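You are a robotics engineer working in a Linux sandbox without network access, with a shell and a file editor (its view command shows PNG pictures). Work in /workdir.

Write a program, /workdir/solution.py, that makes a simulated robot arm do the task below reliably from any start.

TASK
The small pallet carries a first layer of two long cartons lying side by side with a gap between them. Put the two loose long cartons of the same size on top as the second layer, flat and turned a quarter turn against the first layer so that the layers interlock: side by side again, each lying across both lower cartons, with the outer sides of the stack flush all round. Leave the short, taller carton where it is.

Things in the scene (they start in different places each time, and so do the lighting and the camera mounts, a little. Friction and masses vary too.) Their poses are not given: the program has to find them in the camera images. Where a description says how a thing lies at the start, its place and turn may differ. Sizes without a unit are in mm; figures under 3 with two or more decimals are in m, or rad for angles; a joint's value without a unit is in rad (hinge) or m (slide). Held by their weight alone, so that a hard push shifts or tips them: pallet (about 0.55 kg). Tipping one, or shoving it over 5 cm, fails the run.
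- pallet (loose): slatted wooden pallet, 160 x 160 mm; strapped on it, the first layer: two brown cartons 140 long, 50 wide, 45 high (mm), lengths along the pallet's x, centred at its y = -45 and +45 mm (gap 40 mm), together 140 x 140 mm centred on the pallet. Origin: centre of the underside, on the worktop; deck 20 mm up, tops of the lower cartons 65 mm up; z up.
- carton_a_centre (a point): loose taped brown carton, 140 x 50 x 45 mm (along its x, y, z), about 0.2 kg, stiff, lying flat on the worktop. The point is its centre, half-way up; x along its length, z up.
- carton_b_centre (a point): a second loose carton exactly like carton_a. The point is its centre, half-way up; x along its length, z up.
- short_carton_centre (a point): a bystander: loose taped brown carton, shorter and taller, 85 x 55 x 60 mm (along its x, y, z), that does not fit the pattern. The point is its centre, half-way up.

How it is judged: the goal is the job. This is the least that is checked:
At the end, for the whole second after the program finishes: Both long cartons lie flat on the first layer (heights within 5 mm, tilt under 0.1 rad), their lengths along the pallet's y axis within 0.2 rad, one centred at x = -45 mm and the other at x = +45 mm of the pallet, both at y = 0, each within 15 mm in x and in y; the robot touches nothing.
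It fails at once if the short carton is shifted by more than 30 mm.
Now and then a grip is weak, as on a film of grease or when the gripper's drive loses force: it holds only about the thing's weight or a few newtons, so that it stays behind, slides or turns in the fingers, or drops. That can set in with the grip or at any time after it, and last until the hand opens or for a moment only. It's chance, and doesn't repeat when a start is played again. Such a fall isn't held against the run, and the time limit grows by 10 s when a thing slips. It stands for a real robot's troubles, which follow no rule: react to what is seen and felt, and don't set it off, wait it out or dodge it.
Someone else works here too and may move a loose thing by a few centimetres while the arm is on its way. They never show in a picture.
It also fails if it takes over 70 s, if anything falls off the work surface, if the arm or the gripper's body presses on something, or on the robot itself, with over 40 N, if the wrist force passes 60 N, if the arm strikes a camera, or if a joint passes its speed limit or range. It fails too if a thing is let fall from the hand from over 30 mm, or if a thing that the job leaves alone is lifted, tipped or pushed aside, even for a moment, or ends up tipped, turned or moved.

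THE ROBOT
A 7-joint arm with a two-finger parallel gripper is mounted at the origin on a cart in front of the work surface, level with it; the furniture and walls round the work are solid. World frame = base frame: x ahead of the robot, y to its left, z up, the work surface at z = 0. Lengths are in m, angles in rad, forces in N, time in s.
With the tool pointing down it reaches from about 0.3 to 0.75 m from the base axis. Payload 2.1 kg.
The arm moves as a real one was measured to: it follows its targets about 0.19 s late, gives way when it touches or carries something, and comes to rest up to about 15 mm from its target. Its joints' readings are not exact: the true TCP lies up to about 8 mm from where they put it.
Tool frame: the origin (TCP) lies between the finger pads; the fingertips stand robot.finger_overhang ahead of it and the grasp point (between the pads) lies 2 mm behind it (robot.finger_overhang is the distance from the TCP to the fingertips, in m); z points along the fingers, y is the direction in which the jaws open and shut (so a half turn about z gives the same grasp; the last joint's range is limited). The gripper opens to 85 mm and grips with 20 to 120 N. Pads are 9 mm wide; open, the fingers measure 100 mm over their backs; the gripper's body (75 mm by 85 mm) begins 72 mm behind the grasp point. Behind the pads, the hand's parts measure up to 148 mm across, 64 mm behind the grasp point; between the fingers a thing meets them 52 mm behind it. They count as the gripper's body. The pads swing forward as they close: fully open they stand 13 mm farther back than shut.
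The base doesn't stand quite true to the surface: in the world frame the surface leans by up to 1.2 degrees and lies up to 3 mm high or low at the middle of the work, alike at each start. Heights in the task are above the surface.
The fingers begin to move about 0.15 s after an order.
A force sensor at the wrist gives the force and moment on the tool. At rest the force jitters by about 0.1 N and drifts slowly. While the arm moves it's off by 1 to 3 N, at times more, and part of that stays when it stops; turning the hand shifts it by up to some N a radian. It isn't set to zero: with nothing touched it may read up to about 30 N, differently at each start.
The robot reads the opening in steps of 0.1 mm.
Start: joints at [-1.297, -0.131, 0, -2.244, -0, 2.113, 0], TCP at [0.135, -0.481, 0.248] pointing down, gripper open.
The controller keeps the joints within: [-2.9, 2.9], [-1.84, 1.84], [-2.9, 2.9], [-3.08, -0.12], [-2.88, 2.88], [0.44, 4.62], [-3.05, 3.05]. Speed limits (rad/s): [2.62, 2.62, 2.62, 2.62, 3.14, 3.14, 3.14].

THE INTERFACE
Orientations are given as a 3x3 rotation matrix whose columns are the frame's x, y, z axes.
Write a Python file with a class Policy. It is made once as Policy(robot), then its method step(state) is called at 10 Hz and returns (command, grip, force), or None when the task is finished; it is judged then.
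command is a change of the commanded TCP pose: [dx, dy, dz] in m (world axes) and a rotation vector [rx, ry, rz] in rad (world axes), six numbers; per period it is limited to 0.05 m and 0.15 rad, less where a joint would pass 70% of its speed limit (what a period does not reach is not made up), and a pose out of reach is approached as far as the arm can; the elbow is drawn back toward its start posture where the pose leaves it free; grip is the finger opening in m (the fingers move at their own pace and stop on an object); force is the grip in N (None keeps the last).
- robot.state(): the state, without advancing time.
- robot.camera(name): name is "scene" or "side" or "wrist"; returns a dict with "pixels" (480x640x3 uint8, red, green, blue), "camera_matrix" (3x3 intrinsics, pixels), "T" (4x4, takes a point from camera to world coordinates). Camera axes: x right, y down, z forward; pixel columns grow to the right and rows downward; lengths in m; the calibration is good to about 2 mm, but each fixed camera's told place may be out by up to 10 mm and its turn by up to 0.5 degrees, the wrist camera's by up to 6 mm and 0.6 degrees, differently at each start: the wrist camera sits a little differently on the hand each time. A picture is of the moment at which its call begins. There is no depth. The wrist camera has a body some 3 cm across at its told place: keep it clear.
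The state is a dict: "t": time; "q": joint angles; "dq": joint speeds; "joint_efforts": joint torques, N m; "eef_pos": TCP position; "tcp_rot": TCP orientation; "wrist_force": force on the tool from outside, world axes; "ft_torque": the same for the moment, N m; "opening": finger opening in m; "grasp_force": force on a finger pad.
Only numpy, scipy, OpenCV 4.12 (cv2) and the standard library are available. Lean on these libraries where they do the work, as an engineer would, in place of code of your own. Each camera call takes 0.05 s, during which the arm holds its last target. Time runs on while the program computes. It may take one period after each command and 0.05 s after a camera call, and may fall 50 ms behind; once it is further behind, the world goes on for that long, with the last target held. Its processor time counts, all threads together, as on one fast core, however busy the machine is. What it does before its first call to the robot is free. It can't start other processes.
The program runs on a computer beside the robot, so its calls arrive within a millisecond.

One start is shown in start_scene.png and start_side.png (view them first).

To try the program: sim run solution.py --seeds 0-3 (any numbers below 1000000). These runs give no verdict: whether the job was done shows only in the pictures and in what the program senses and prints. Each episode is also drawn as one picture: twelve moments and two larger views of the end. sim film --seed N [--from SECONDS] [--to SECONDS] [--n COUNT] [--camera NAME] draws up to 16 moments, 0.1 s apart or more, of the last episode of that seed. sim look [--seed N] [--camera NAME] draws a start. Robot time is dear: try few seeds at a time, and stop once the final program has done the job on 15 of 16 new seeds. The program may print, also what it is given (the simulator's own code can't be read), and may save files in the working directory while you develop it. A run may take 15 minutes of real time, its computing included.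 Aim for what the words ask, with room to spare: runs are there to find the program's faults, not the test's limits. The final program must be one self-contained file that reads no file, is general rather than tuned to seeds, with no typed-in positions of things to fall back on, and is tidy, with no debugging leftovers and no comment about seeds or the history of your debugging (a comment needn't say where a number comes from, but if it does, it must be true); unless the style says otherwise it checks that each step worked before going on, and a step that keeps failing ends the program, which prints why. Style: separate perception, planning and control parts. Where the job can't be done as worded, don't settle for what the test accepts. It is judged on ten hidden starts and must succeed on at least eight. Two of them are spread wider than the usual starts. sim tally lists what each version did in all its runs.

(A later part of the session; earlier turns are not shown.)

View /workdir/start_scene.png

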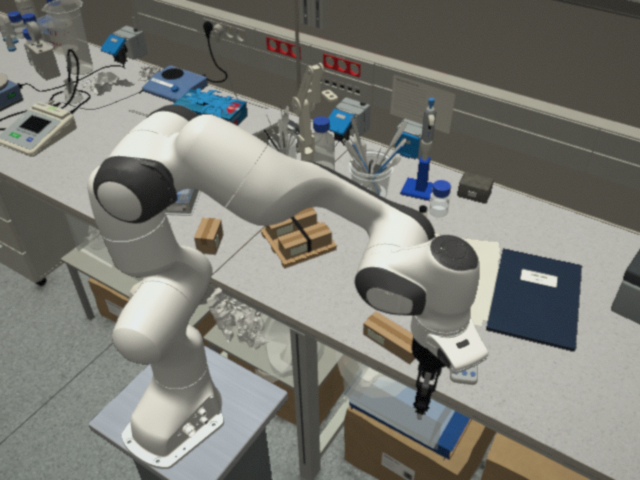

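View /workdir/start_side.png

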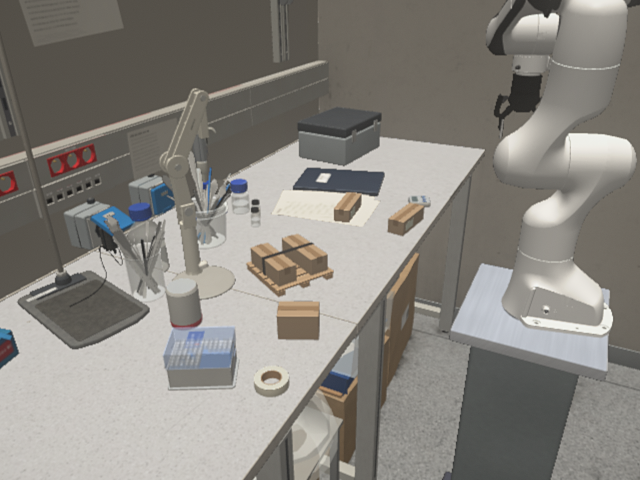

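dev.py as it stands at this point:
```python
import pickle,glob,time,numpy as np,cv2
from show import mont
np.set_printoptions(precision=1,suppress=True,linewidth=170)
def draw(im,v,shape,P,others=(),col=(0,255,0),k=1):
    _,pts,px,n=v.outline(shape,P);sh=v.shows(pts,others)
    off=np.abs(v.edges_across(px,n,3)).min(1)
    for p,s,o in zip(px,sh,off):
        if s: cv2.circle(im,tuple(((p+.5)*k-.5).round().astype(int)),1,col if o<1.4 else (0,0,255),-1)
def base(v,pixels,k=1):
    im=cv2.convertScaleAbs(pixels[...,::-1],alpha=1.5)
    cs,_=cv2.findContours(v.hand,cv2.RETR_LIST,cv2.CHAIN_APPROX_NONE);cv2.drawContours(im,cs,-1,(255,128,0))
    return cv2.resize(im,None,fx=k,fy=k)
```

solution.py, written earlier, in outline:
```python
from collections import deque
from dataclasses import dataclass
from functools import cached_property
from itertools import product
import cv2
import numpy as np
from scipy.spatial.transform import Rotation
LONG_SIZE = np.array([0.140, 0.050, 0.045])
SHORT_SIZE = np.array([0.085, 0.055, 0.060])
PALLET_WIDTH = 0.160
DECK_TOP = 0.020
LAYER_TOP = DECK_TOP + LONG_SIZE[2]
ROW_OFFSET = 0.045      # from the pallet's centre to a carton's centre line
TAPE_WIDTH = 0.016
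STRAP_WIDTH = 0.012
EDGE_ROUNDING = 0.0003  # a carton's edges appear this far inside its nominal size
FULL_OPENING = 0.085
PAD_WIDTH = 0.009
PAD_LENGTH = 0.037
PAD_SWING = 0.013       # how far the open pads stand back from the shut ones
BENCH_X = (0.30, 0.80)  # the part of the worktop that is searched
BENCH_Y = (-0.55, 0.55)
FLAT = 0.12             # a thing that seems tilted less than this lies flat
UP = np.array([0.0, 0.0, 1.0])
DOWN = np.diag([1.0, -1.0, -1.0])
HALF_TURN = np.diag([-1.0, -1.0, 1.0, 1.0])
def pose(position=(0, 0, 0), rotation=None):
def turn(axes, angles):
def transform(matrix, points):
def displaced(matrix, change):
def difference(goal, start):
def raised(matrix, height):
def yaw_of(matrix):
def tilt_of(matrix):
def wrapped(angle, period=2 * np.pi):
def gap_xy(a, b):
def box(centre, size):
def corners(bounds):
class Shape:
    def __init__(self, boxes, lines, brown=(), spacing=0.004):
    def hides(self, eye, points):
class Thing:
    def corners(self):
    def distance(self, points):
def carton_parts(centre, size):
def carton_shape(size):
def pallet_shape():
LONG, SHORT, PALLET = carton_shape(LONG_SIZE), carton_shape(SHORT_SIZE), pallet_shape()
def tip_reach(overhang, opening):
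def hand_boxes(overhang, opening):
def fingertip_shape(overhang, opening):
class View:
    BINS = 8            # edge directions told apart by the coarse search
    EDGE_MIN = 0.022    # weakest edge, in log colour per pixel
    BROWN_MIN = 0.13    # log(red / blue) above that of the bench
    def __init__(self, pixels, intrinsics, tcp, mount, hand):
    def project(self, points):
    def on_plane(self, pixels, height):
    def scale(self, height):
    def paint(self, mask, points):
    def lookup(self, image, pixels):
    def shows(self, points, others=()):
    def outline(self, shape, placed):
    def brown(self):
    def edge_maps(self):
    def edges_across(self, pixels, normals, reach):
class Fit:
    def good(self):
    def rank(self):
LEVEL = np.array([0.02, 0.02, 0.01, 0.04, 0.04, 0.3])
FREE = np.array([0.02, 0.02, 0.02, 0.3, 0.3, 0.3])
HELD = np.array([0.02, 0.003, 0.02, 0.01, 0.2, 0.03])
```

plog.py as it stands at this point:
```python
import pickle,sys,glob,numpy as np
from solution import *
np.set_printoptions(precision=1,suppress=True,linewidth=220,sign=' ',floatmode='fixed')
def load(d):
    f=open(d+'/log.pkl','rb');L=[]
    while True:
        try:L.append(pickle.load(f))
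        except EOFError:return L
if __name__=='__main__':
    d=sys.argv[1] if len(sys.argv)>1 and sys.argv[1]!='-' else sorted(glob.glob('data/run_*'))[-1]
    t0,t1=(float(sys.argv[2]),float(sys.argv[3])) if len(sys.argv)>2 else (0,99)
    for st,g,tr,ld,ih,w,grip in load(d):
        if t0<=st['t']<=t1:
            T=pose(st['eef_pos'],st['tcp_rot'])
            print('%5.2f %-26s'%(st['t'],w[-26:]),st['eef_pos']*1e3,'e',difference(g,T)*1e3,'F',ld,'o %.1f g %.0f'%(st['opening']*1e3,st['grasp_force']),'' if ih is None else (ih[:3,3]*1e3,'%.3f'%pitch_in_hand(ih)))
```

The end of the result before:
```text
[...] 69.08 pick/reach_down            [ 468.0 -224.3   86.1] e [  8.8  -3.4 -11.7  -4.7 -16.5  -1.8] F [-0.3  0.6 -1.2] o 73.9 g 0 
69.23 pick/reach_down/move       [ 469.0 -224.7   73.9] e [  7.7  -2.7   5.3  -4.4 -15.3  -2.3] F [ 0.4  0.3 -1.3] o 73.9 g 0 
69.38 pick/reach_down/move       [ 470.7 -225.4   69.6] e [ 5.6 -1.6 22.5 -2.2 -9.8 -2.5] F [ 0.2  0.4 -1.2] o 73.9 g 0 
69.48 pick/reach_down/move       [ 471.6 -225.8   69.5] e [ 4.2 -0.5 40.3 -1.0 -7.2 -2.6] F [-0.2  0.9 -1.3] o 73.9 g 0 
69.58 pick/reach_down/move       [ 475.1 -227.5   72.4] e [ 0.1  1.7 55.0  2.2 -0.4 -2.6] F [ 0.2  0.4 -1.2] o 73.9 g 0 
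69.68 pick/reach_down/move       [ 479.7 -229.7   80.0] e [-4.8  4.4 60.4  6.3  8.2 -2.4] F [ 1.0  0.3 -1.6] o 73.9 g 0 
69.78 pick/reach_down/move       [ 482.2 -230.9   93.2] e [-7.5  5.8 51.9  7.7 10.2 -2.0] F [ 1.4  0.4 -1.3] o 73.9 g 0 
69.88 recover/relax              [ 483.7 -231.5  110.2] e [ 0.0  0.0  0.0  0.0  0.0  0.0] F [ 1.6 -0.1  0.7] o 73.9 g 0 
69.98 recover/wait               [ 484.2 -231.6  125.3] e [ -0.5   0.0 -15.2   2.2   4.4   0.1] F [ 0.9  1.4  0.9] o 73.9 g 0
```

```bash
cd /workdir; cat > fr.py <<'E'
import sys
from solution import *
from dev import *
SH={'P':PALLET,'L':LONG,'S':SHORT}
def frames(d):
    if d=='-': d=sorted(glob.glob('data/run_*'))[-1]
    for f in sorted(glob.glob(d+'/[0-9]*.pkl')):
        st,c,told,mount,things,w=pickle.load(open(f,'rb'))
        yield f,st,c,told,mount,things,w
def mkview(st,c,told,mount):
    return View(c['pixels'],c['camera_matrix'],c['T']@np.linalg.inv(told),mount,hand_boxes(.017,st['opening']))
if __name__=='__main__':
    F=list(frames(sys.argv[1]));ims=[]
    for t in map(float,sys.argv[2:]):
        i=int(np.argmin([abs(x[1]['t']-t) for x in F]));f,st,c,told,mount,things,w=F[i]
        things=F[min(i+1,len(F)-1)][5]
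        v=mkview(st,c,told,mount);im=base(v,c['pixels']);T=[Thing(SH[k],p) for k,p in things]
        for (k,p),x in zip(things,T):
            o=[y for y in T if y is not x];draw(im,v,x.shape,x.pose,o);r=refine(v,x.shape,x.pose,o,FREE)
            print(st['t'],k,p[:3,3]*1e3,p[:2,2]*1e3,r.points,'%.2f'%r.support,r.pinned,r.pose[:3,3]*1e3,r.pose[:2,2]*1e3)
        cv2.putText(im,'%.2f %s'%(st['t'],w[-30:]),(5,15),0,.5,(0,255,255));ims.append(im)
    cv2.imwrite('o.png',mont(ims,3))
E
python3 fr.py - 3.8 5.5 9.2 9.8 12.6 34 36.7 48 64.6
```

View /workdir/o.png

```text
3.8583 P [497.9 -12.1  -3.6] [42. 68.] 488 1.00 True [501.9  -7.8   4.1] [-28.7  33. ]
3.8583 S [ 680.6 -309.1   37. ] [-48.2  63.8] 181 0.93 True [ 680.7 -309.2   37.1] [-51.4  68.7]
3.8583 L [ 490.4 -244.8   29.7] [-31.5  43.3] 233 0.98 True [ 490.5 -245.3   29.1] [-32.6  48.7]
3.8583 L [543.2 347.1  14. ] [-27.1  20.1] 233 0.97 True [543.3 347.6  12.6] [-38.   21.5]
5.4917 P [497.9 -12.1  -3.6] [42. 68.] 0 0.00 False [497.9 -12.1  -3.6] [42. 68.]
5.4917 S [ 680.6 -309.1   37. ] [-48.2  63.8] 0 0.00 False [ 680.6 -309.1   37. ] [-48.2  63.8]
5.4917 L [ 490.4 -244.8   29.7] [-31.5  43.3] 0 0.00 False [ 490.4 -244.8   29.7] [-31.5  43.3]
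5.4917 L [540.8 357.3  23.4] [-48.1  12.9] 169 0.99 True [541.  356.8  23.5] [-59.6  32. ]
9.1417 P [497.9 -12.1  -3.6] [42. 68.] 0 0.00 False [497.9 -12.1  -3.6] [42. 68.]
9.1417 S [ 680.6 -309.1   37. ] [-48.2  63.8] 0 0.00 False [ 680.6 -309.1   37. ] [-48.2  63.8]
9.1417 L [ 490.4 -244.8   29.7] [-31.5  43.3] 0 0.00 False [ 490.4 -244.8   29.7] [-31.5  43.3]
9.1417 L [537.6 359.8  22.9] [-35.7 -24.4] 129 0.99 True [537.7 359.8  22.9] [-35.7 -23.3]
9.8417 P [497.9 -12.1  -3.6] [42. 68.] 0 0.00 False [497.9 -12.1  -3.6] [42. 68.]
9.8417 S [ 680.6 -309.1   37. ] [-48.2  63.8] 0 0.00 False [ 680.6 -309.1   37. ] [-48.2  63.8]
9.8417 L [ 490.4 -244.8   29.7] [-31.5  43.3] 0 0.00 False [ 490.4 -244.8   29.7] [-31.5  43.3]
9.8417 L [538.7 360.7  21.7] [-40.8  27.4] 101 1.00 True [538.3 361.6  22.3] [-23.2 -11.8]
12.6917 P [497.9 -12.1  -3.6] [42. 68.] 190 0.24 False [494.9 -10.8   3.3] [-0. 73.]
12.6917 S [ 680.6 -309.1   37. ] [-48.2  63.8] 0 0.00 False [ 680.6 -309.1   37. ] [-48.2  63.8]
12.6917 L [ 490.4 -244.8   29.7] [-31.5  43.3] 120 0.72 False [ 485.1 -240.9   33.3] [-16.6 122.2]
12.6917 L [462.6  22.9 129.9] [67.5 48.7] 99 0.99 True [462.8  22.7 129.7] [57.3 59.1]
33.9333 P [497.4   3.5   3. ] [-31.1  20.2] 216 0.94 True [497.3   3.5   3. ] [-31.   20.1]
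33.9333 S [ 680.6 -309.1   37. ] [-48.2  63.8] 0 0.00 False [ 680.6 -309.1   37. ] [-48.2  63.8]
33.9333 L [ 490.4 -244.8   29.7] [-31.5  43.3] 61 0.67 False [ 483.3 -236.9   35.9] [  4.1 169.4]
33.9333 L [455.7  35.6 104.7] [-42.   13.2] 96 0.97 True [455.3  36.  104.9] [-24.   -3.3]
36.7333 P [500.3   0.    2.9] [-39.5  21.6] 321 1.00 True [500.3  -0.    2.9] [-39.2  22. ]
36.7333 S [ 680.6 -309.1   37. ] [-48.2  63.8] 0 0.00 False [ 680.6 -309.1   37. ] [-48.2  63.8]
36.7333 L [ 490.4 -244.8   29.7] [-31.5  43.3] 134 0.87 True [ 487.3 -241.    32.5] [ 14.1 171. ]
36.7333 L [467.8  32.1  95.9] [-23.7  22.2] 202 0.96 True [466.6  32.8  97.5] [31.1 -3.5]
47.85 P [499.3   1.8  -2.8] [-71.3  28.5] 119 0.90 True [499.4   1.7  -2.8] [-72.5  29.2]
47.85 S [ 680.6 -309.1   37. ] [-48.2  63.8] 0 0.00 False [ 680.6 -309.1   37. ] [-48.2  63.8]
47.85 L [523.1 -29.1  98. ] [-56.7  44.3] 100 0.98 True [524.5 -30.4  96.2] [-105.3   91.8]
47.85 L [467.8  32.1  95.9] [-23.7  22.2] 159 0.97 True [466.8  35.   85.4] [-56.6   3.3]
64.5833 P [492.7  -7.8  -6.7] [-29.3  34.8] 39 0.18 False [492.   -8.4  -8. ] [-40.2  10.1]
64.5833 S [ 666.1 -292.2   37.6] [-49.   54.6] 61 0.98 True [ 666.6 -290.3   39.2] [-63.1  67.1]
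64.5833 L [464.5  28.8  78.2] [-23.6  28.4] 0 0.00 False [464.5  28.8  78.2] [-23.6  28.4]
64.5833 L [ 477.6 -231.9   27.9] [-12.9  75.8] 165 0.89 False [ 477.8 -231.6   27.5] [-17.   77.2]
```

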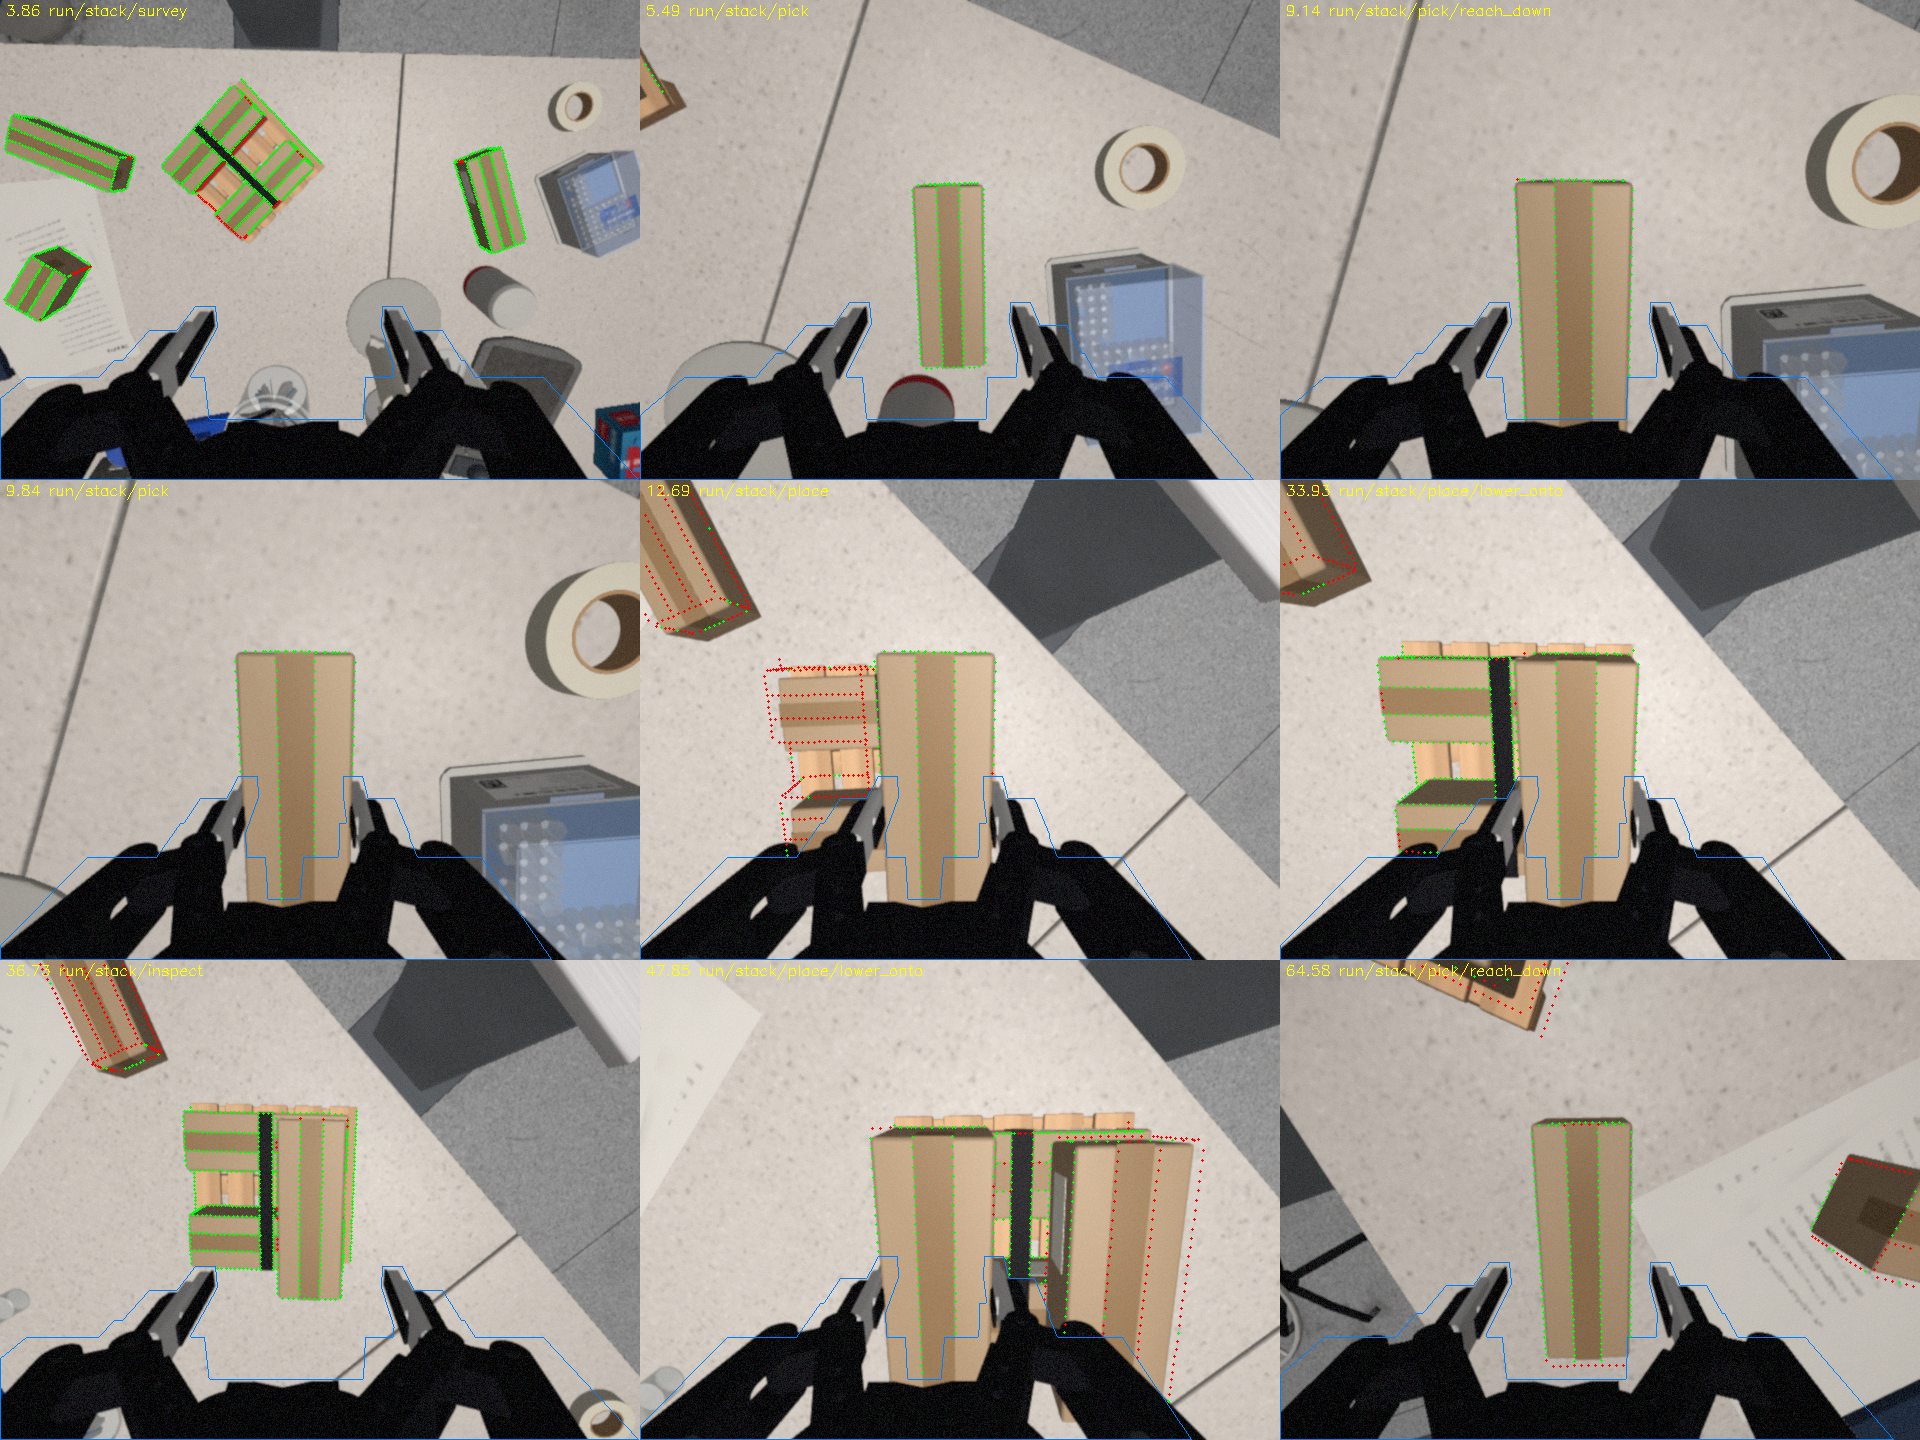

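```bash
cd /workdir; cat > fric.py <<'E'
from plog import *
np.set_printoptions(precision=2,floatmode='maxprec')
LINKS=[(0,.333,0),(0,0,-1),(0,.316,1),(.0825,0,1),(-.0825,.384,-1),(0,0,1),(.088,0,1)]
def jac(q,p):
    T=np.eye(4);J=[]
    for (a,d,t),x in zip(LINKS,q):
        T=T@pose((a,0,0),turn('x',t*np.pi/2))@pose((0,0,d),turn('z',x));J.append(np.r_[np.cross(T[:3,2],p-T[:3,3]),T[:3,2]])
    return np.array(J).T,T
L=load(sorted(glob.glob('data/run_*'))[0])
t=np.array([l[0]['t'] for l in L]);sent=[displaced(l[1],l[2]) for l in L]
st=L[50][0];J,T=jac(st['q'],st['eef_pos']);print(np.linalg.inv(T)@pose(st['eef_pos'],st['tcp_rot'])*1e3)
q=np.array([l[0]['q'] for l in L])
for play in (.0003,.001,.002,.004):
  s=np.zeros(7);A=[];b=[]
  for i in range(1,len(L)):
    st=L[i][0];s=np.clip(s+(q[i]-q[i-1])/play,-1,1)
    if i<6:continue
    k=np.argmin(abs(t[i]-.3-t));m=difference(sent[i-1],sent[i-5])
    if np.linalg.norm(m[:3])>.012 or np.linalg.norm(m[3:])>.02: continue
    J,_=jac(st['q'],st['eef_pos']);W=np.array([1,1,1,.3,.3,.3])
    A.append(np.c_[J*s,J]*W[:,None]);b.append(difference(sent[k],pose(st['eef_pos'],st['tcp_rot']))*W)
  A=np.vstack(A);b=np.concatenate(b);x=np.linalg.lstsq(A,b,rcond=1e-3)[0]
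  print(play,len(b)//6,x[:7]*1e3,x[7:]*1e3,b.reshape(-1,6).std(0)*1e3,(b-A@x).reshape(-1,6).std(0)*1e3)
for i in range(len(L)):
    if 5.4<t[i]<9.5 or 31<t[i]<35.5:
        st=L[i][0];J,_=jac(st['q'],st['eef_pos']);k=np.argmin(abs(t[i]-.3-t))
        print('%.2f'%t[i],'dq',((q[i]-q[i-1])*1e3).round(1),'off',(np.linalg.pinv(J)@difference(sent[k],pose(st['eef_pos'],st['tcp_rot']))*1e3).round(1),L[i][3].round(1),'%.1f'%(st['eef_pos'][2]*1e3))
E
python3 fric.py
```

```text
[[1000.     -0.      0.     -0.  ]
 [   0.   1000.     -0.     -0.  ]
 [  -0.      0.   1000.    281.43]
 [   0.      0.      0.   1000.  ]]
0.0003 76 [-1.83  1.07 -3.08  1.64  8.35  5.46  7.36] [  9.95  -3.15 -10.42  -0.74   9.82   3.14  -4.96] [ 4.48  4.17  3.94  3.24  2.99  2.91] [ 4.14  2.81  3.9   2.59  2.33  3.2 ]
0.001 76 [-3.09  1.2  -4.18  1.41  7.83  6.34  7.17] [ 11.8   -3.06 -12.22  -0.49  10.75   2.64  -5.27] [ 4.48  4.17  3.94  3.24  2.99  2.91] [ 4.08  2.85  3.89  2.71  2.36  3.14]
0.002 76 [-3.13  1.5  -4.18  1.12  7.54  7.16  7.21] [ 11.73  -3.18 -12.11  -0.4   10.72   1.97  -5.17] [ 4.48  4.17  3.94  3.24  2.99  2.91] [ 4.1   2.86  3.81  2.71  2.47  3.11]
0.004 76 [-3.9   1.96 -4.86  1.28  7.45  7.31  7.15] [ 12.3   -3.53 -12.63  -0.36  10.66   1.83  -5.3 ] [ 4.48  4.17  3.94  3.24  2.99  2.91] [ 4.1   2.84  3.76  2.71  2.61  3.11]
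5.49 dq [ 22.2  23.6 -18.8  27.2  -6.   -0.   -0. ] off [ 10.3  12.6  -8.2  26.5 -17.7  -3.7  13.2] [-0.3 -0.6  1. ] 132.0
5.69 dq [ 25.7  27.2 -32.3  47.8  -6.6   0.   -0. ] off [ 14.9  22.8  -9.2  43.4 -25.9 -26.    1.8] [ 1.2 -0.8  2.1] 132.6
5.84 dq [ 15.3  11.8 -11.2  13.4  -0.1  -0.    0. ] off [ 21.6  27.9  -6.4  35.8 -27.6 -15.5   7. ] [ 1.1 -1.   1.2] 129.9
5.99 dq [ 22.8  17.2 -15.6   1.7  -1.9   0.7  -0. ] off [ 13.9  32.5 -10.   24.2 -29.    9.3   0.2] [ 0.9  0.3  1.7] 118.5
6.14 dq [ 17.4  27.1 -18.8  -0.   -1.1  21.1   0. ] off [  9.6  24.9 -10.3   9.3 -26.4  24.8   0.5] [-0.5 -0.2  1.2] 101.1
6.29 dq [ 11.6  30.1 -17.8   0.   -0.2  29.7  -0. ] off [  9.7  15.3  -9.1  -1.7 -25.6  28.4   0.9] [-0.6 -1.7  1.3] 82.4
6.44 dq [  9.8  23.8 -14.7  -4.6  -0.   31.3  -0.9] off [  8.4   3.   -7.  -14.3 -25.2  30.7  -3.1] [ 0.  -0.6 -0.1] 66.2
6.59 dq [  9.3   9.5 -10.6  -7.2   0.   19.   -2.8] off [  6.3 -11.9  -4.  -19.5 -20.9  22.8  -4.9] [ 0.2 -0.8  0. ] 57.6
6.74 dq [ 9.5  0.1 -8.3 -6.5 -0.  11.6 -3.1] off [  3.7 -14.5  -2.8 -27.2 -18.1  26.2  -6.3] [ 0.3 -0.6  1.1] 55.1
6.89 dq [ 8.5  0.  -7.1 -3.7  0.   6.8 -3.4] off [  0.1 -23.7  -0.2 -33.  -12.6  22.8  -8. ] [ 0.3 -0.7  1.5] 53.6
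7.04 dq [ 6.8 -0.1 -6.6 -2.2  0.   4.1 -3.1] off [ -3.4 -29.9   2.4 -39.9  -6.7  22.7  -8.9] [ 0.3 -0.6  1. ] 52.7
7.19 dq [ 5.2 -3.  -6.2 -3.7 -0.   1.7 -2.9] off [ -6.8 -35.1   5.9 -43.4   0.6  20.9 -10.3] [ 0.4 -0.4  1.2] 52.9
7.34 dq [ 4.1 -6.6 -5.4 -5.2  0.   0.  -2.2] off [-10.2 -35.7   9.6 -44.5   8.6  20.2 -12. ] [ 0.9 -0.9  1. ] 54.8
7.49 dq [ 4.  -7.7 -5.1 -5.8  6.7 -0.  -3.8] off [-11.7 -34.6  11.3 -43.5  12.9  19.1 -13.1] [ 0.5 -0.6  1.2] 57.1
7.64 dq [ 4.  -6.5 -5.1 -5.4 11.7  0.  -4.9] off [-11.9 -32.2  11.5 -41.8  14.4  19.1 -13.1] [ 0.4 -0.7  0.9] 58.9
7.79 dq [ 4.  -4.  -5.1 -3.8 11.5 -0.  -4.7] off [-11.4 -30.3  11.4 -39.4  14.4  18.7 -13.2] [ 0.7 -0.3  1.2] 59.6
7.94 dq [ 5.2 -0.3 -7.1 -7.7  8.3  7.4 -3.2] off [-10.2 -17.4   9.9 -35.6  12.3  27.9 -12.3] [ 0.3 -0.3  1.5] 56.8
8.09 dq [  5.9   0.4  -8.7 -14.8   5.6  15.5  -2.1] off [ -8.9  -4.2   9.2 -23.1  11.4  29.  -12.5] [ 0.2 -0.3  1.4] 51.2
8.24 dq [  6.    6.1  -8.4 -10.2   3.9  17.2  -1.8] off [ -8.    5.7   8.8 -13.2  10.7  28.9 -12.8] [ 0.3 -0.7  1.2] 44.0
8.39 dq [ 5.5  9.  -6.7 -1.1  4.2  9.4 -3. ] off [ -7.8   2.    9.9  -5.1  11.4  18.7 -14. ] [ 0.3 -0.9  1.3] 38.2
8.54 dq [ 5.6  5.9 -6.1  0.   4.   7.1 -3. ] off [ -6.9   9.9   9.4   2.7  10.6  18.1 -13.8] [ 0.6 -0.6  0.9] 34.7
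8.69 dq [ 5.6  4.1 -5.7 -0.   3.9  4.7 -3. ] off [ -6.7  10.4   9.6  10.5  10.9  11.8 -14.4] [ 0.3 -0.8  0.9] 32.1
8.84 dq [ 5.3  1.4 -5.3  0.   3.9  2.3 -3. ] off [ -6.3  15.    9.4  18.   10.8   8.8 -14.7] [ 0.3 -0.6  0.9] 31.1
8.99 dq [ 5.1  1.1 -5.2  2.4  3.9  0.2 -2.7] off [ -6.1  17.    9.4  23.1  11.    5.3 -14.8] [ 0.2 -1.   1.4] 31.2
9.14 dq [ 4.8  1.9 -5.   5.2  3.9 -0.  -2.9] off [ -6.   18.7   9.3  25.4  11.1   2.2 -14.9] [ 0.4 -0.7  1.3] 31.8
9.29 dq [ 4.5  2.8 -4.9  5.7  3.8  0.  -2.5] off [ -5.9  18.8   9.3  26.2  11.2  -1.  -14.7] [ 0.5 -0.8  0.9] 32.0
9.44 dq [ 4.3  3.2 -4.8  4.7  3.6 -0.  -2.2] off [ -5.9  18.8   9.3  26.   11.2  -3.3 -14.6] [ 0.2 -0.5  1.4] 31.7
31.03 dq [ -0.1 -31.3  -0.2   2.1   0.  -30.6  -0. ] off [ -5.  -47.7   4.8  -9.   14.1 -43.    0. ] [-0.2 -0.9 -1.8] 58.7
31.18 dq [ -1.2 -37.9   0.    4.1   0.6 -40.4   0. ] off [-11.4 -41.7  10.5  -6.1  24.5 -41.4 -12.1] [ 0.1 -0.7 -0.3] 81.4
31.33 dq [ -2.3 -34.3  -0.    4.3   6.1 -37.7  -0. ] off [-13.7 -32.7  13.2  -1.7  28.7 -37.6 -22.3] [ 0.1 -0.7  0.4] 102.1
31.48 dq [ -5.2 -26.7   1.8   3.6  20.6 -36.9 -10.3] off [-18.6 -28.5  17.    0.5  38.5 -38.1 -34.6] [-0.8 -0.9  0.6] 117.5
31.63 dq [ -8.4 -17.2   5.    1.3  18.1 -24.4 -15.7] off [-16.2 -19.3  16.1   3.9  36.2 -32.1 -33.7] [ 0.  -0.2 -0. ] 126.9
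31.73 dq [ -5.5  -5.5   3.2   0.    9.4  -9.6 -13.2] off [-19.9 -23.1  16.5  -6.   38.3 -27.5 -42.6] [-0.   0.2  0. ] 129.6
31.83 dq [ -7.8  -3.2   2.3  -0.9   7.3  -8.1 -22.5] off [-11.  -19.6  13.   -4.5  31.3 -20.1 -20.1] [ 0.2  1.1 -0.7] 130.5
31.93 dq [-13.   -8.8   0.1 -13.6   2.7  -1.5 -33.3] off [-11.4 -32.4  13.3 -21.1  32.8 -15.8 -21. ] [-0.4 -0.  -1.2] 130.0
32.03 dq [-22.3 -20.1  -0.  -32.6   0.    0.  -47. ] off [ -9.8 -46.4  11.6 -39.9  30.4  -5.1 -18.2] [ 0.   1.2 -0. ] 128.6
32.13 dq [-29.8 -31.8  -2.6 -48.7  -0.   -0.  -62.3] off [ -6.9 -58.   10.2 -55.5  26.6   7.5 -15.5] [-0.5  0.9 -0.1] 127.6
32.23 dq [-32.5 -41.6  -9.8 -59.8   0.    0.  -76. ] off [ -2.9 -65.7   9.4 -67.1  21.9  20.3 -12.8] [ 0.2 -0.5 -1.6] 127.7
32.33 dq [-34.2 -48.  -15.7 -66.4   0.    3.5 -86.1] off [  1.8 -69.5   8.5 -73.7  14.4  28.9  -9.5] [ 0.3 -2.  -2.7] 128.6
32.43 dq [-34.9 -50.3 -19.9 -68.7  -0.    8.1 -91.7] off [  6.3 -70.1   7.4 -75.1   2.7  31.8  -5.5] [-0.7 -2.7  0.6] 129.7
32.53 dq [-34.5 -48.9 -22.2 -66.2  -5.4  10.1 -91. ] off [  9.1 -68.6   6.7 -72.5  -8.5  31.7  -2. ] [ 0.1 -0.7 -0.2] 130.6
32.63 dq [-33.  -44.8 -22.4 -59.9 -15.1  10.7 -83. ] off [  9.6 -65.4   6.8 -67.2 -13.7  30.   -1.7] [ 1.5 -2.8  0.2] 131.2
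32.73 dq [-30.2 -38.8 -20.7 -51.1 -18.3  10.4 -72.8] off [  8.7 -61.    6.5 -60.3 -16.9  27.6  -3.1] [ 0.8 -2.1 -0.4] 131.7
32.83 dq [-26.  -31.8 -16.8 -41.  -17.3   9.4 -60. ] off [  7.  -55.8   5.5 -52.8 -19.7  25.1  -5.4] [ 0.3 -3.3 -0.3] 132.2
32.93 dq [-20.5 -24.1 -11.1 -30.3 -13.5   7.6 -44.4] off [  4.8 -50.1   3.9 -45.5 -22.4  22.8  -8.1] [ 0.  -3.8 -1.2] 132.6
33.03 dq [-13.9 -16.5  -4.1 -20.   -8.3   5.7 -26.5] off [  2.3 -44.4   1.8 -38.8 -24.5  20.6 -11. ] [-0.3 -2.7 -0.7] 133.1
33.13 dq [ -4.5 -11.8   0.  -16.3 -14.7  15.7  -6.9] off [  0.3 -36.2   0.3 -26.9 -13.5   6.1 -14.2] [ 0.7  1.   0. ] 133.4
33.33 dq [  0.  -17.5   5.7 -27.5 -24.1  30.6  -0. ] off [ -0.4 -42.7   0.2 -35.3 -31.2  21.    3.3] [ 0.3  1.2  0.9] 133.1
33.48 dq [ -0.   -3.    2.6 -25.4  -0.1  38.   -1. ] off [ -1.4 -30.8  -1.6 -45.8  -8.4  39.9 -15.8] [ 0.3  2.2  0.7] 127.4
33.63 dq [ -1.1   0.5   1.1 -30.1   0.   40.   -0. ] off [ -2.9 -11.5  -2.7 -24.2 -17.2  34.1  -6.2] [ 0.6  1.3  0. ] 118.6
33.78 dq [ -4.2   2.1   2.5 -18.2  -0.   26.   -0. ] off [ -2.5  -8.5  -2.5 -16.2  -7.7  27.7 -13.1] [ 0.2  0.7  0.3] 112.7
33.93 dq [-4.7  6.8  3.9 -3.5  0.   9.6 -0. ] off [ -1.9   4.7  -1.8  -2.6 -13.5  21.   -5.4] [ 0.3  0.8  0.6] 109.1
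34.08 dq [-4.   7.4  4.3 -0.   0.   4.6  0. ] off [ -1.5   5.   -1.6   6.4 -11.8  12.   -4.8] [ 0.2  0.9  0.7] 106.1
34.23 dq [-3.6  6.2  4.2  0.5 -0.   3.1  0. ] off [ -1.3  13.7  -1.5  16.3 -13.2   8.8  -0.1] [ 0.   0.9  0.1] 103.7
34.38 dq [-3.3  7.5  3.9  5.   0.   0.3 -0. ] off [ -1.   14.   -1.4  20.8 -14.    4.4   3.4] [-0.2  0.9  0.4] 102.2
34.53 dq [-3.2  7.8  3.5  8.5 -0.   0.  -0. ] off [ -0.7  14.3  -1.4  21.9 -14.9   0.8   7.4] [-0.3  1.3  0.5] 101.7
34.68 dq [-3.1  7.1  3.2  8.2 -0.  -0.   0. ] off [ -0.1  11.7  -1.3  21.4 -16.   -4.4  11.5] [ 0.2  1.1  0.8] 101.6
34.83 dq [-3.   7.9  3.   5.4  0.  -0.  -0. ] off [  0.3  16.7  -1.4  19.1 -17.2   2.2  15.8] [-0.6  1.3  3.3] 99.9
34.98 dq [-2.9  3.3  2.7  3.1 -0.   0.  -0. ] off [  0.3  21.5  -1.7  15.  -16.9  10.8  20.4] [-1.  1.  4.] 99.6
35.13 dq [-2.9  2.   2.5  0.2 -0.   4.9 -0. ] off [  0.3  25.4  -1.7  10.1 -17.6  21.   20.8] [-1.3  0.6  5.6] 99.1
35.23 dq [-2.2  1.1  1.9 -0.   0.   4.8  0. ] off [ -0.2  22.9  -1.7   4.4 -12.9  27.   14.9] [-1.2  1.   5.2] 98.9
35.33 dq [-2.4  0.1  2.6  1.   0.   0.5 -0. ] off [ -0.3  22.8  -1.8   3.4 -13.2  26.5  15.1] [-0.7  1.1  2.6] 99.3
35.43 dq [-2.3  0.4  2.6  1.5 -0.   0.   0. ] off [ -0.3  11.2  -1.9  17.  -16.   -4.1   8.4] [-0.   0.8  2. ] 99.6
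```

```bash
cd /workdir; cat > jsim.py <<'E'
from plog import *
from scipy.optimize import least_squares
LINKS=[(0,.333,0),(0,0,-1),(0,.316,1),(.0825,0,1),(-.0825,.384,-1),(0,0,1),(.088,0,1)]
def fk(q):
    T=np.eye(4);F=[]
    for (a,d,t),x in zip(LINKS,q):
        c,s=np.cos(x),np.sin(x);ca,sa=(1,0) if t==0 else (0,t)
        T=T@np.array([[c,-s,0,a],[s*ca,c*ca,-sa,-d*sa],[s*sa,c*sa,ca,d*ca],[0,0,0,1]]);F.append(T)
    T=T@pose((0,0,.28143));F=np.array(F)
    return T,np.c_[np.cross(F[:,:3,2],T[:3,3]-F[:,:3,3]),F[:,:3,2]].T
Q0=np.array([-1.297,-.131,0,-2.244,0,2.113,0])
def ik(q,S,k,mask):
    T,J=fk(q);Jp=np.linalg.pinv(J);q=q+(np.eye(7)-Jp@J)@(k*mask*(Q0-q))
    for _ in range(2): T,J=fk(q);q=q+np.linalg.pinv(J)@difference(S,T)
    return q
if __name__=='__main__':
    np.set_printoptions(precision=3,floatmode='maxprec')
    L=load(sorted(glob.glob('data/run_*'))[0])
    t=np.array([l[0]['t'] for l in L]);sent=[displaced(l[1],l[2]) for l in L];q=np.array([l[0]['q'] for l in L]);dq=np.array([l[0]['dq'] for l in L])
    best=None
    for mask in (np.ones(7),np.array([0,0,1,0,0,0,0.])):
      for k in (.005,.01,.02,.04,.08,.15):
        c=Q0.copy();C=[]
        for S in sent: c=ik(c,S,k,mask);C.append(c)
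        C=np.array(C);e=(C[:-3]-q[3:]);print(mask,k,e.std(0))
        if best is None or e[:,2].std()<best[0]:best=(e[:,2].std(),C)
    C=best[1];np.savez('data/jid.npz',t=t,C=C,q=q,dq=dq)
E
python3 jsim.py
```

```text
[ 1.  1.  1.  1.  1.  1.  1.] 0.005 [ 0.179  0.059  0.188  0.026  0.179  0.038  0.113]
[ 1.  1.  1.  1.  1.  1.  1.] 0.01 [ 0.154  0.052  0.16   0.026  0.163  0.033  0.104]
[ 1.  1.  1.  1.  1.  1.  1.] 0.02 [ 0.15   0.047  0.15   0.025  0.154  0.03   0.099]
[ 1.  1.  1.  1.  1.  1.  1.] 0.04 [ 0.165  0.044  0.162  0.025  0.151  0.027  0.099]
[ 1.  1.  1.  1.  1.  1.  1.] 0.08 [ 0.184  0.043  0.179  0.025  0.153  0.026  0.102]
[ 1.  1.  1.  1.  1.  1.  1.] 0.15 [ 0.197  0.042  0.191  0.025  0.157  0.025  0.105]
[ 0.  0.  1.  0.  0.  0.  0.] 0.005 [ 0.221  0.054  0.241  0.026  0.168  0.035  0.106]
[ 0.  0.  1.  0.  0.  0.  0.] 0.01 [ 0.223  0.042  0.241  0.025  0.138  0.027  0.089]
[ 0.  0.  1.  0.  0.  0.  0.] 0.02 [ 0.173  0.031  0.186  0.024  0.096  0.02   0.065]
[ 0.  0.  1.  0.  0.  0.  0.] 0.04 [ 0.084  0.024  0.091  0.024  0.05   0.017  0.037]
[ 0.  0.  1.  0.  0.  0.  0.] 0.08 [ 0.016  0.022  0.018  0.023  0.021  0.017  0.02 ]
[ 0.  0.  1.  0.  0.  0.  0.] 0.15 [ 0.057  0.021  0.059  0.023  0.03   0.017  0.024]
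```

```bash
cd /workdir; cat > jfit.py <<'E'
import numpy as np
from scipy.optimize import least_squares
np.set_printoptions(precision=4,suppress=True,linewidth=170)
D=np.load('data/jid.npz');t,C,q=D['t'],D['C'],D['q']
dt=.01;tt=np.arange(0,t[-1],dt)
def sim(j,p):
    d,tau,m,b,delay=p
    kt=np.r_[0,np.c_[t,t+.0999].ravel()];kv=np.r_[C[0,j],np.c_[np.r_[C[0,j],C[:-1,j]],C[:,j]].ravel()]
    c=np.interp(tt-delay,kt,kv).tolist();x=q[0,j];v=0;o=[]
    for u in c:
        f=(m*v/dt+u-x-b);f=max(abs(f)-d,0)*(1 if f>0 else -1);v=f/(m/dt+tau+dt);x+=v*dt;o.append(x)
    return np.interp(t,tt,o)
P=[]
for j in range(7):
    r=least_squares(lambda p:sim(j,p)-q[:,j],[.012,.15,.008,0,.03],bounds=([0,0,0,-.05,0],[.06,.5,.1,.05,.2]),loss='soft_l1',f_scale=.003,x_scale=[.01,.1,.01,.01,.1])
    print(j+1,r.x,r.fun.std(),np.median(abs(r.fun)));P.append(r.x)
np.save('data/jp.npy',P)
E
python3 jfit.py
```

```text
1 [ 0.0086  0.0334  0.0068 -0.0106  0.1704] 0.013973989872934047 0.010673506515994413
2 [ 0.0136  0.1427  0.     -0.013   0.1254] 0.01157896494816786 0.008018886930435731
3 [0.0075 0.036  0.0069 0.0111 0.0811] 0.016810047619697312 0.011372972639366596
4 [ 0.0086  0.1777  0.     -0.0008  0.1083] 0.013206907340206915 0.009667542078982905
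5 [ 0.0285  0.0904  0.0187 -0.0017  0.0384] 0.00866675375208686 0.0034746187524361174
6 [ 0.0173  0.0839  0.     -0.0014  0.1371] 0.009553212931046554 0.005204472099485047
7 [0.0207 0.0906 0.001  0.0017 0.1068] 0.0103961222807933 0.007290234308645588
```

```bash
cd /workdir; sed -i 's/kt=np.r_\[0,np.c_\[t,t+.0999\].ravel()\]/ts=np.r_[t[1:]-.1,t[-1]];kt=np.r_[0,np.c_[ts,ts+.0999].ravel()]/' jfit.py; sed -i 's/for k in (.005,.01,.02,.04,.08,.15)/for k in (.07,.075,.08,.085,.09,.1)/; s/(np.ones(7),np.array(\[0,0,1,0,0,0,0.\]))/(np.array([0,0,1,0,0,0,0.]),)/' jsim.py; python3 jsim.py; python3 jfit.py; cat >> jfit.py <<'E'
for i in range(0,len(t),8): print('%.1f'%t[i],((C[max(i-1,0)]-q[i])*1e3).round(0),(D['dq'][i]*1e3).round(0))
E
python3 jfit.py | tail -65
```

```text
[ 0.  0.  1.  0.  0.  0.  0.] 0.07 [ 0.021  0.022  0.024  0.023  0.023  0.017  0.022]
[ 0.  0.  1.  0.  0.  0.  0.] 0.075 [ 0.017  0.022  0.019  0.023  0.021  0.017  0.021]
[ 0.  0.  1.  0.  0.  0.  0.] 0.08 [ 0.016  0.022  0.018  0.023  0.021  0.017  0.02 ]
[ 0.  0.  1.  0.  0.  0.  0.] 0.085 [ 0.017  0.022  0.018  0.023  0.02   0.017  0.02 ]
[ 0.  0.  1.  0.  0.  0.  0.] 0.09 [ 0.02   0.022  0.021  0.023  0.02   0.017  0.02 ]
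[ 0.  0.  1.  0.  0.  0.  0.] 0.1 [ 0.027  0.022  0.028  0.023  0.021  0.017  0.02 ]
1 [ 0.0081  0.0254  0.0016 -0.0104  0.1813] 0.013305274555315138 0.010750740061516939
2 [ 0.0134  0.1594  0.0042 -0.0139  0.09  ] 0.011164311602500646 0.00776220151577417
3 [0.0074 0.0564 0.0087 0.0111 0.0593] 0.01638310185592326 0.011024037039931201
4 [ 0.0077  0.1892  0.     -0.0005  0.0967] 0.012365960318755427 0.009156364569402164
5 [ 0.0274  0.1044  0.0142 -0.0025  0.0326] 0.008030929393192814 0.0029730525964179752
6 [ 0.0182  0.1063  0.0047 -0.0025  0.0984] 0.007780909195157736 0.0036433900556014365
7 [0.0203 0.0832 0.     0.002  0.1146] 0.009888242979456922 0.006944452885705665
6 [ 0.0182  0.1063  0.0047 -0.0025  0.0984] 0.007780909195157736 0.0036433900556014365
7 [0.0203 0.0832 0.     0.002  0.1146] 0.009888242979456922 0.006944452885705665
0.1 [ 4. -5.  3. -3.  0. -2. -2.] [-3. -0. -0. -0.  0. -1.  4.]
0.8 [ 87. -68.  55.  -9.  42. -55. -71.] [ 450. -235.  329.    0.   86. -207. -166.]
1.6 [ 66. 143.  16. 191. -42. -85. -51.] [ 374.  464.  155.  666.  -11. -228. -192.]
2.7 [ 64. -15. -27.  -3. -18. -23.  25.] [101.  -0. -46.   1.   1. -15.  -1.]
3.5 [ 71. -18. -17. -15.   9.  -6.  79.] [399. -20. 104. -13.   1.  -2. 502.]
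4.4 [ 97.  18. -22. -71.   3.  92.  39.] [ 295.   10.    2. -278.    1.  314.   90.]
5.2 [ 89. 114. -48. 108. -44.   6.  20.] [ 425.  579. -103.  346. -210.  123.   96.]
6.3 [ 12.  28. -15. -19. -31.  61.  -0.] [  60.  191. -101.   -1.    2.  187.    1.]
7.5 [-14. -38.  13. -46.  22.  18. -16.] [ 25. -45. -30. -38.  56.  -1. -25.]
8.7 [-16.  18.  21.  19.   0.  10.  -9.] [ 33.  16. -32.  -2.  21.  19. -17.]
9.7 [-19.  17.  25.  20.  -3.  -3.  -6.] [ 33.  16. -38.  16.  28.  10. -17.]
10.9 [ -46. -100.   44.  -78.   20.  -23.  -22.] [   1. -247.   -6.  -61.   60. -109.  -44.]
11.8 [-104. -155.    9. -181.    9.    0. -186.] [-332. -421. -171. -589.    2.   -0. -839.]
12.6 [-38. -50.  46. -41. -45.  11. -10.] [ -92. -102.   -7. -116.  -88.    1. -164.]
13.5 [-34. -15.  60.   8.  27.  -7.  26.] [-23.  -4.  41.   1.   2.  -3.   3.]
14.3 [ 53. 146.  35. 206.   4. -68. 177.] [391. 525. 143. 699.   0. -79. 905.]
15.1 [  5.  30.  -0.  48.   2. -30.  24.] [  3. 118. -46. 173.   0. -63.   9.]
15.9 [ 2. 19.  2.  9.  8. 25. 19.] [ 21.  83. -28.  -1.   1.  85.   0.]
16.7 [ 0. 14.  4. -2. 10. 30. 18.] [ 14.  85. -23.   2.   6.  84.  -1.]
17.5 [-1. -4.  6. -3.  9. 15. 17.] [  9.  -4. -12.   1.  10.   9.  -1.]
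18.3 [  -6. -108.   11.   -8.   16. -103.    7.] [   6. -362.    2.    7.   14. -330.    0.]
19.1 [ -60. -125.  -12.  -70.   39.  -37.   77.] [-169. -305. -204.  -64.  118. -140.  269.]
27.3 [-11. -13.  39. -47.  10.  47. -17.] [  1.   1.  34. -27.  -0.  -1.  -0.]
28.1 [-12.  13.   5.  11. -48.  19. -28.] [  71.  155.   14.    1.  -78.  146. -109.]
29.3 [  3.  28.  -0.  -1. -40.  41.  23.] [  6. 114. -18.   0. -11. 107.   4.]
30.3 [ -6.   3.  10.  -3. -42.  17.  38.] [ 6. -2. -7. -4.  1.  2.  2.]
31.5 [-52. -35.  51.   6.  38. -57. -38.] [ -52. -152.   24.   16.  126. -201.  -91.]
32.3 [ -86. -168.   -9. -206.  -17.   48. -182.] [-349. -500. -183. -684.   -0.   62. -894.]
33.1 [-31. -60.  36. -62. -53.  51.   2.] [   2. -111.    4. -171. -185.  211.    1.]
34.4 [-38.  22.  37.  30. -17.   1.   9.] [-21.  51.  23.  46.   0.   0.  -1.]
35.4 [-38.  11.  36.  17. -19.  -4.  11.] [-25.   4.  25.  11.  -4.  -1.  -1.]
36.2 [ -29.  -96.   37.   35.    5. -129.   -5.] [  -1. -360.   54.  240.    1. -583.    1.]
37.2 [ -56.  -33.  -31.  -49.   26.   31. -143.] [-142.   -6.  -59.  -63.   -0.    0. -349.]
38.0 [ -64.   96.    5.   85.   73.   12. -174.] [-347.  382. -128.  281.  292.   94. -995.]
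39.1 [-39.  19.  35. -15.  33.  50. -34.] [-73. 244.  87.  -2.  67. 219. -45.]
40.3 [-19.   8.  17.  -0.  28.  23. -32.] [-34.  52.  37.  -1.   1.  42.   2.]
41.5 [-11. -18.   5.  -3. -19.  -9.   3.] [-13. -14.  13.   1.   1.   1.   4.]
42.5 [  -0. -105.   -9.   13.  -43. -124.   35.] [  -9. -246.    1.   62.  -60. -327.   40.]
43.6 [ 22. -39.  33. -19. -33. -19. 139.] [  3. -10. 146.   1. -28. -30. 390.]
44.4 [ 28. -27.  -5. -21. -33.  20.  98.] [177.  -2. 114.  -1. -45.  37. 599.]
45.7 [ 37.  22. -27.  58. -67. -62.  71.] [24. 70. -1. 26. -8.  2. 33.]
47.0 [ 13. -41. -18. -54. -17.  53.  11.] [  2.  -0. -23. -37.   2. 103.  -1.]
48.1 [ 15. -37. -16. -34.  12.  16. -18.] [  9. -12. -12. -27.  -1.  47. -19.]
48.9 [  10. -111.   -6.   12.   43. -115.  -46.] [   6. -271.   -4.   35.   38. -312.  -60.]
49.7 [ -69.  -43.  -55.  -31.   58.    6. -275.] [ -285.   -10.  -328.   -28.   138.     0. -1186.]
50.5 [-27.  13.  31.  28.  32.  -2. -34.] [ -1.  12.  63.  43.  38.  -0. -48.]
51.3 [-37.  12.  32. -12.  31.  42. -33.] [-50. 100.  51. -18.  17. 118.  -9.]
52.1 [-32.  14.  28. -11.  30.  43. -33.] [-40.  97.  41. -24.  13. 123. -11.]
52.9 [-26.  17.  23.  -8.  31.  43. -34.] [-33. 108.  33. -10.   9. 118.  -7.]
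53.7 [-18.  -1.  15.  -5.  31.  23. -35.] [-20.  73.  23.   3.   1.  57.  -2.]
54.5 [  -7. -126.    0.   -2.    5. -118.   -9.] [ -19. -270.    2.   26.   -1. -242.    1.]
55.3 [ -5. -18.   9.  30. -38. -63. 170.] [  -3.   -5.    7.   35.  -38. -116.  560.]
56.1 [  3.  -4.   2.  55. -17. -73. 218.] [   1.   -5.   15.  248.    1. -276. 1061.]
61.3 [  4.  17.   2.  25. -35. -23.  63.] [ -2.   1.  -1.  -2. -24.  -1.  86.]
62.1 [  1.  -7.  -9. -55. -18.  66. 254.] [  -3.   17.  -31. -181.    1.  216. 1117.]
62.9 [  7.   1.  -9. -37. -36.  57. 230.] [  -1.   36.   -8. -147.  -52.  199. 1081.]
63.8 [ -0.   8.   1. -43. -25.  71.  26.] [ -0.  -1.  -2. -55.  -0.  91.  -0.]
64.9 [-15. -86.  17.   3. -15. -74.   1.] [ -0. -86.  20.  35.  -0.  -4.  -2.]
65.9 [-21.  42.  17. -26.  -6.  72. -13.] [ -0.  49.   1. -94.   2.  41.  -0.]
67.1 [-26.  52.  22.  20.   3.  45. -17.] [ -2.  96.   7.   1.  -1. 109.   2.]
68.0 [-24. -76.  22.  -7.  13. -70. -21.] [   1. -434.   10.   44.    1. -437.    0.]
69.1 [-21.  37.  17.   5.  22.  52. -25.] [ -2. 269.   1.  -1.   1. 241.   0.]
70.0 [-21.  47.  16.  -1.  21.  60. -24.] [   0. -260.    4.   -1.   -0. -155.   -1.]
```

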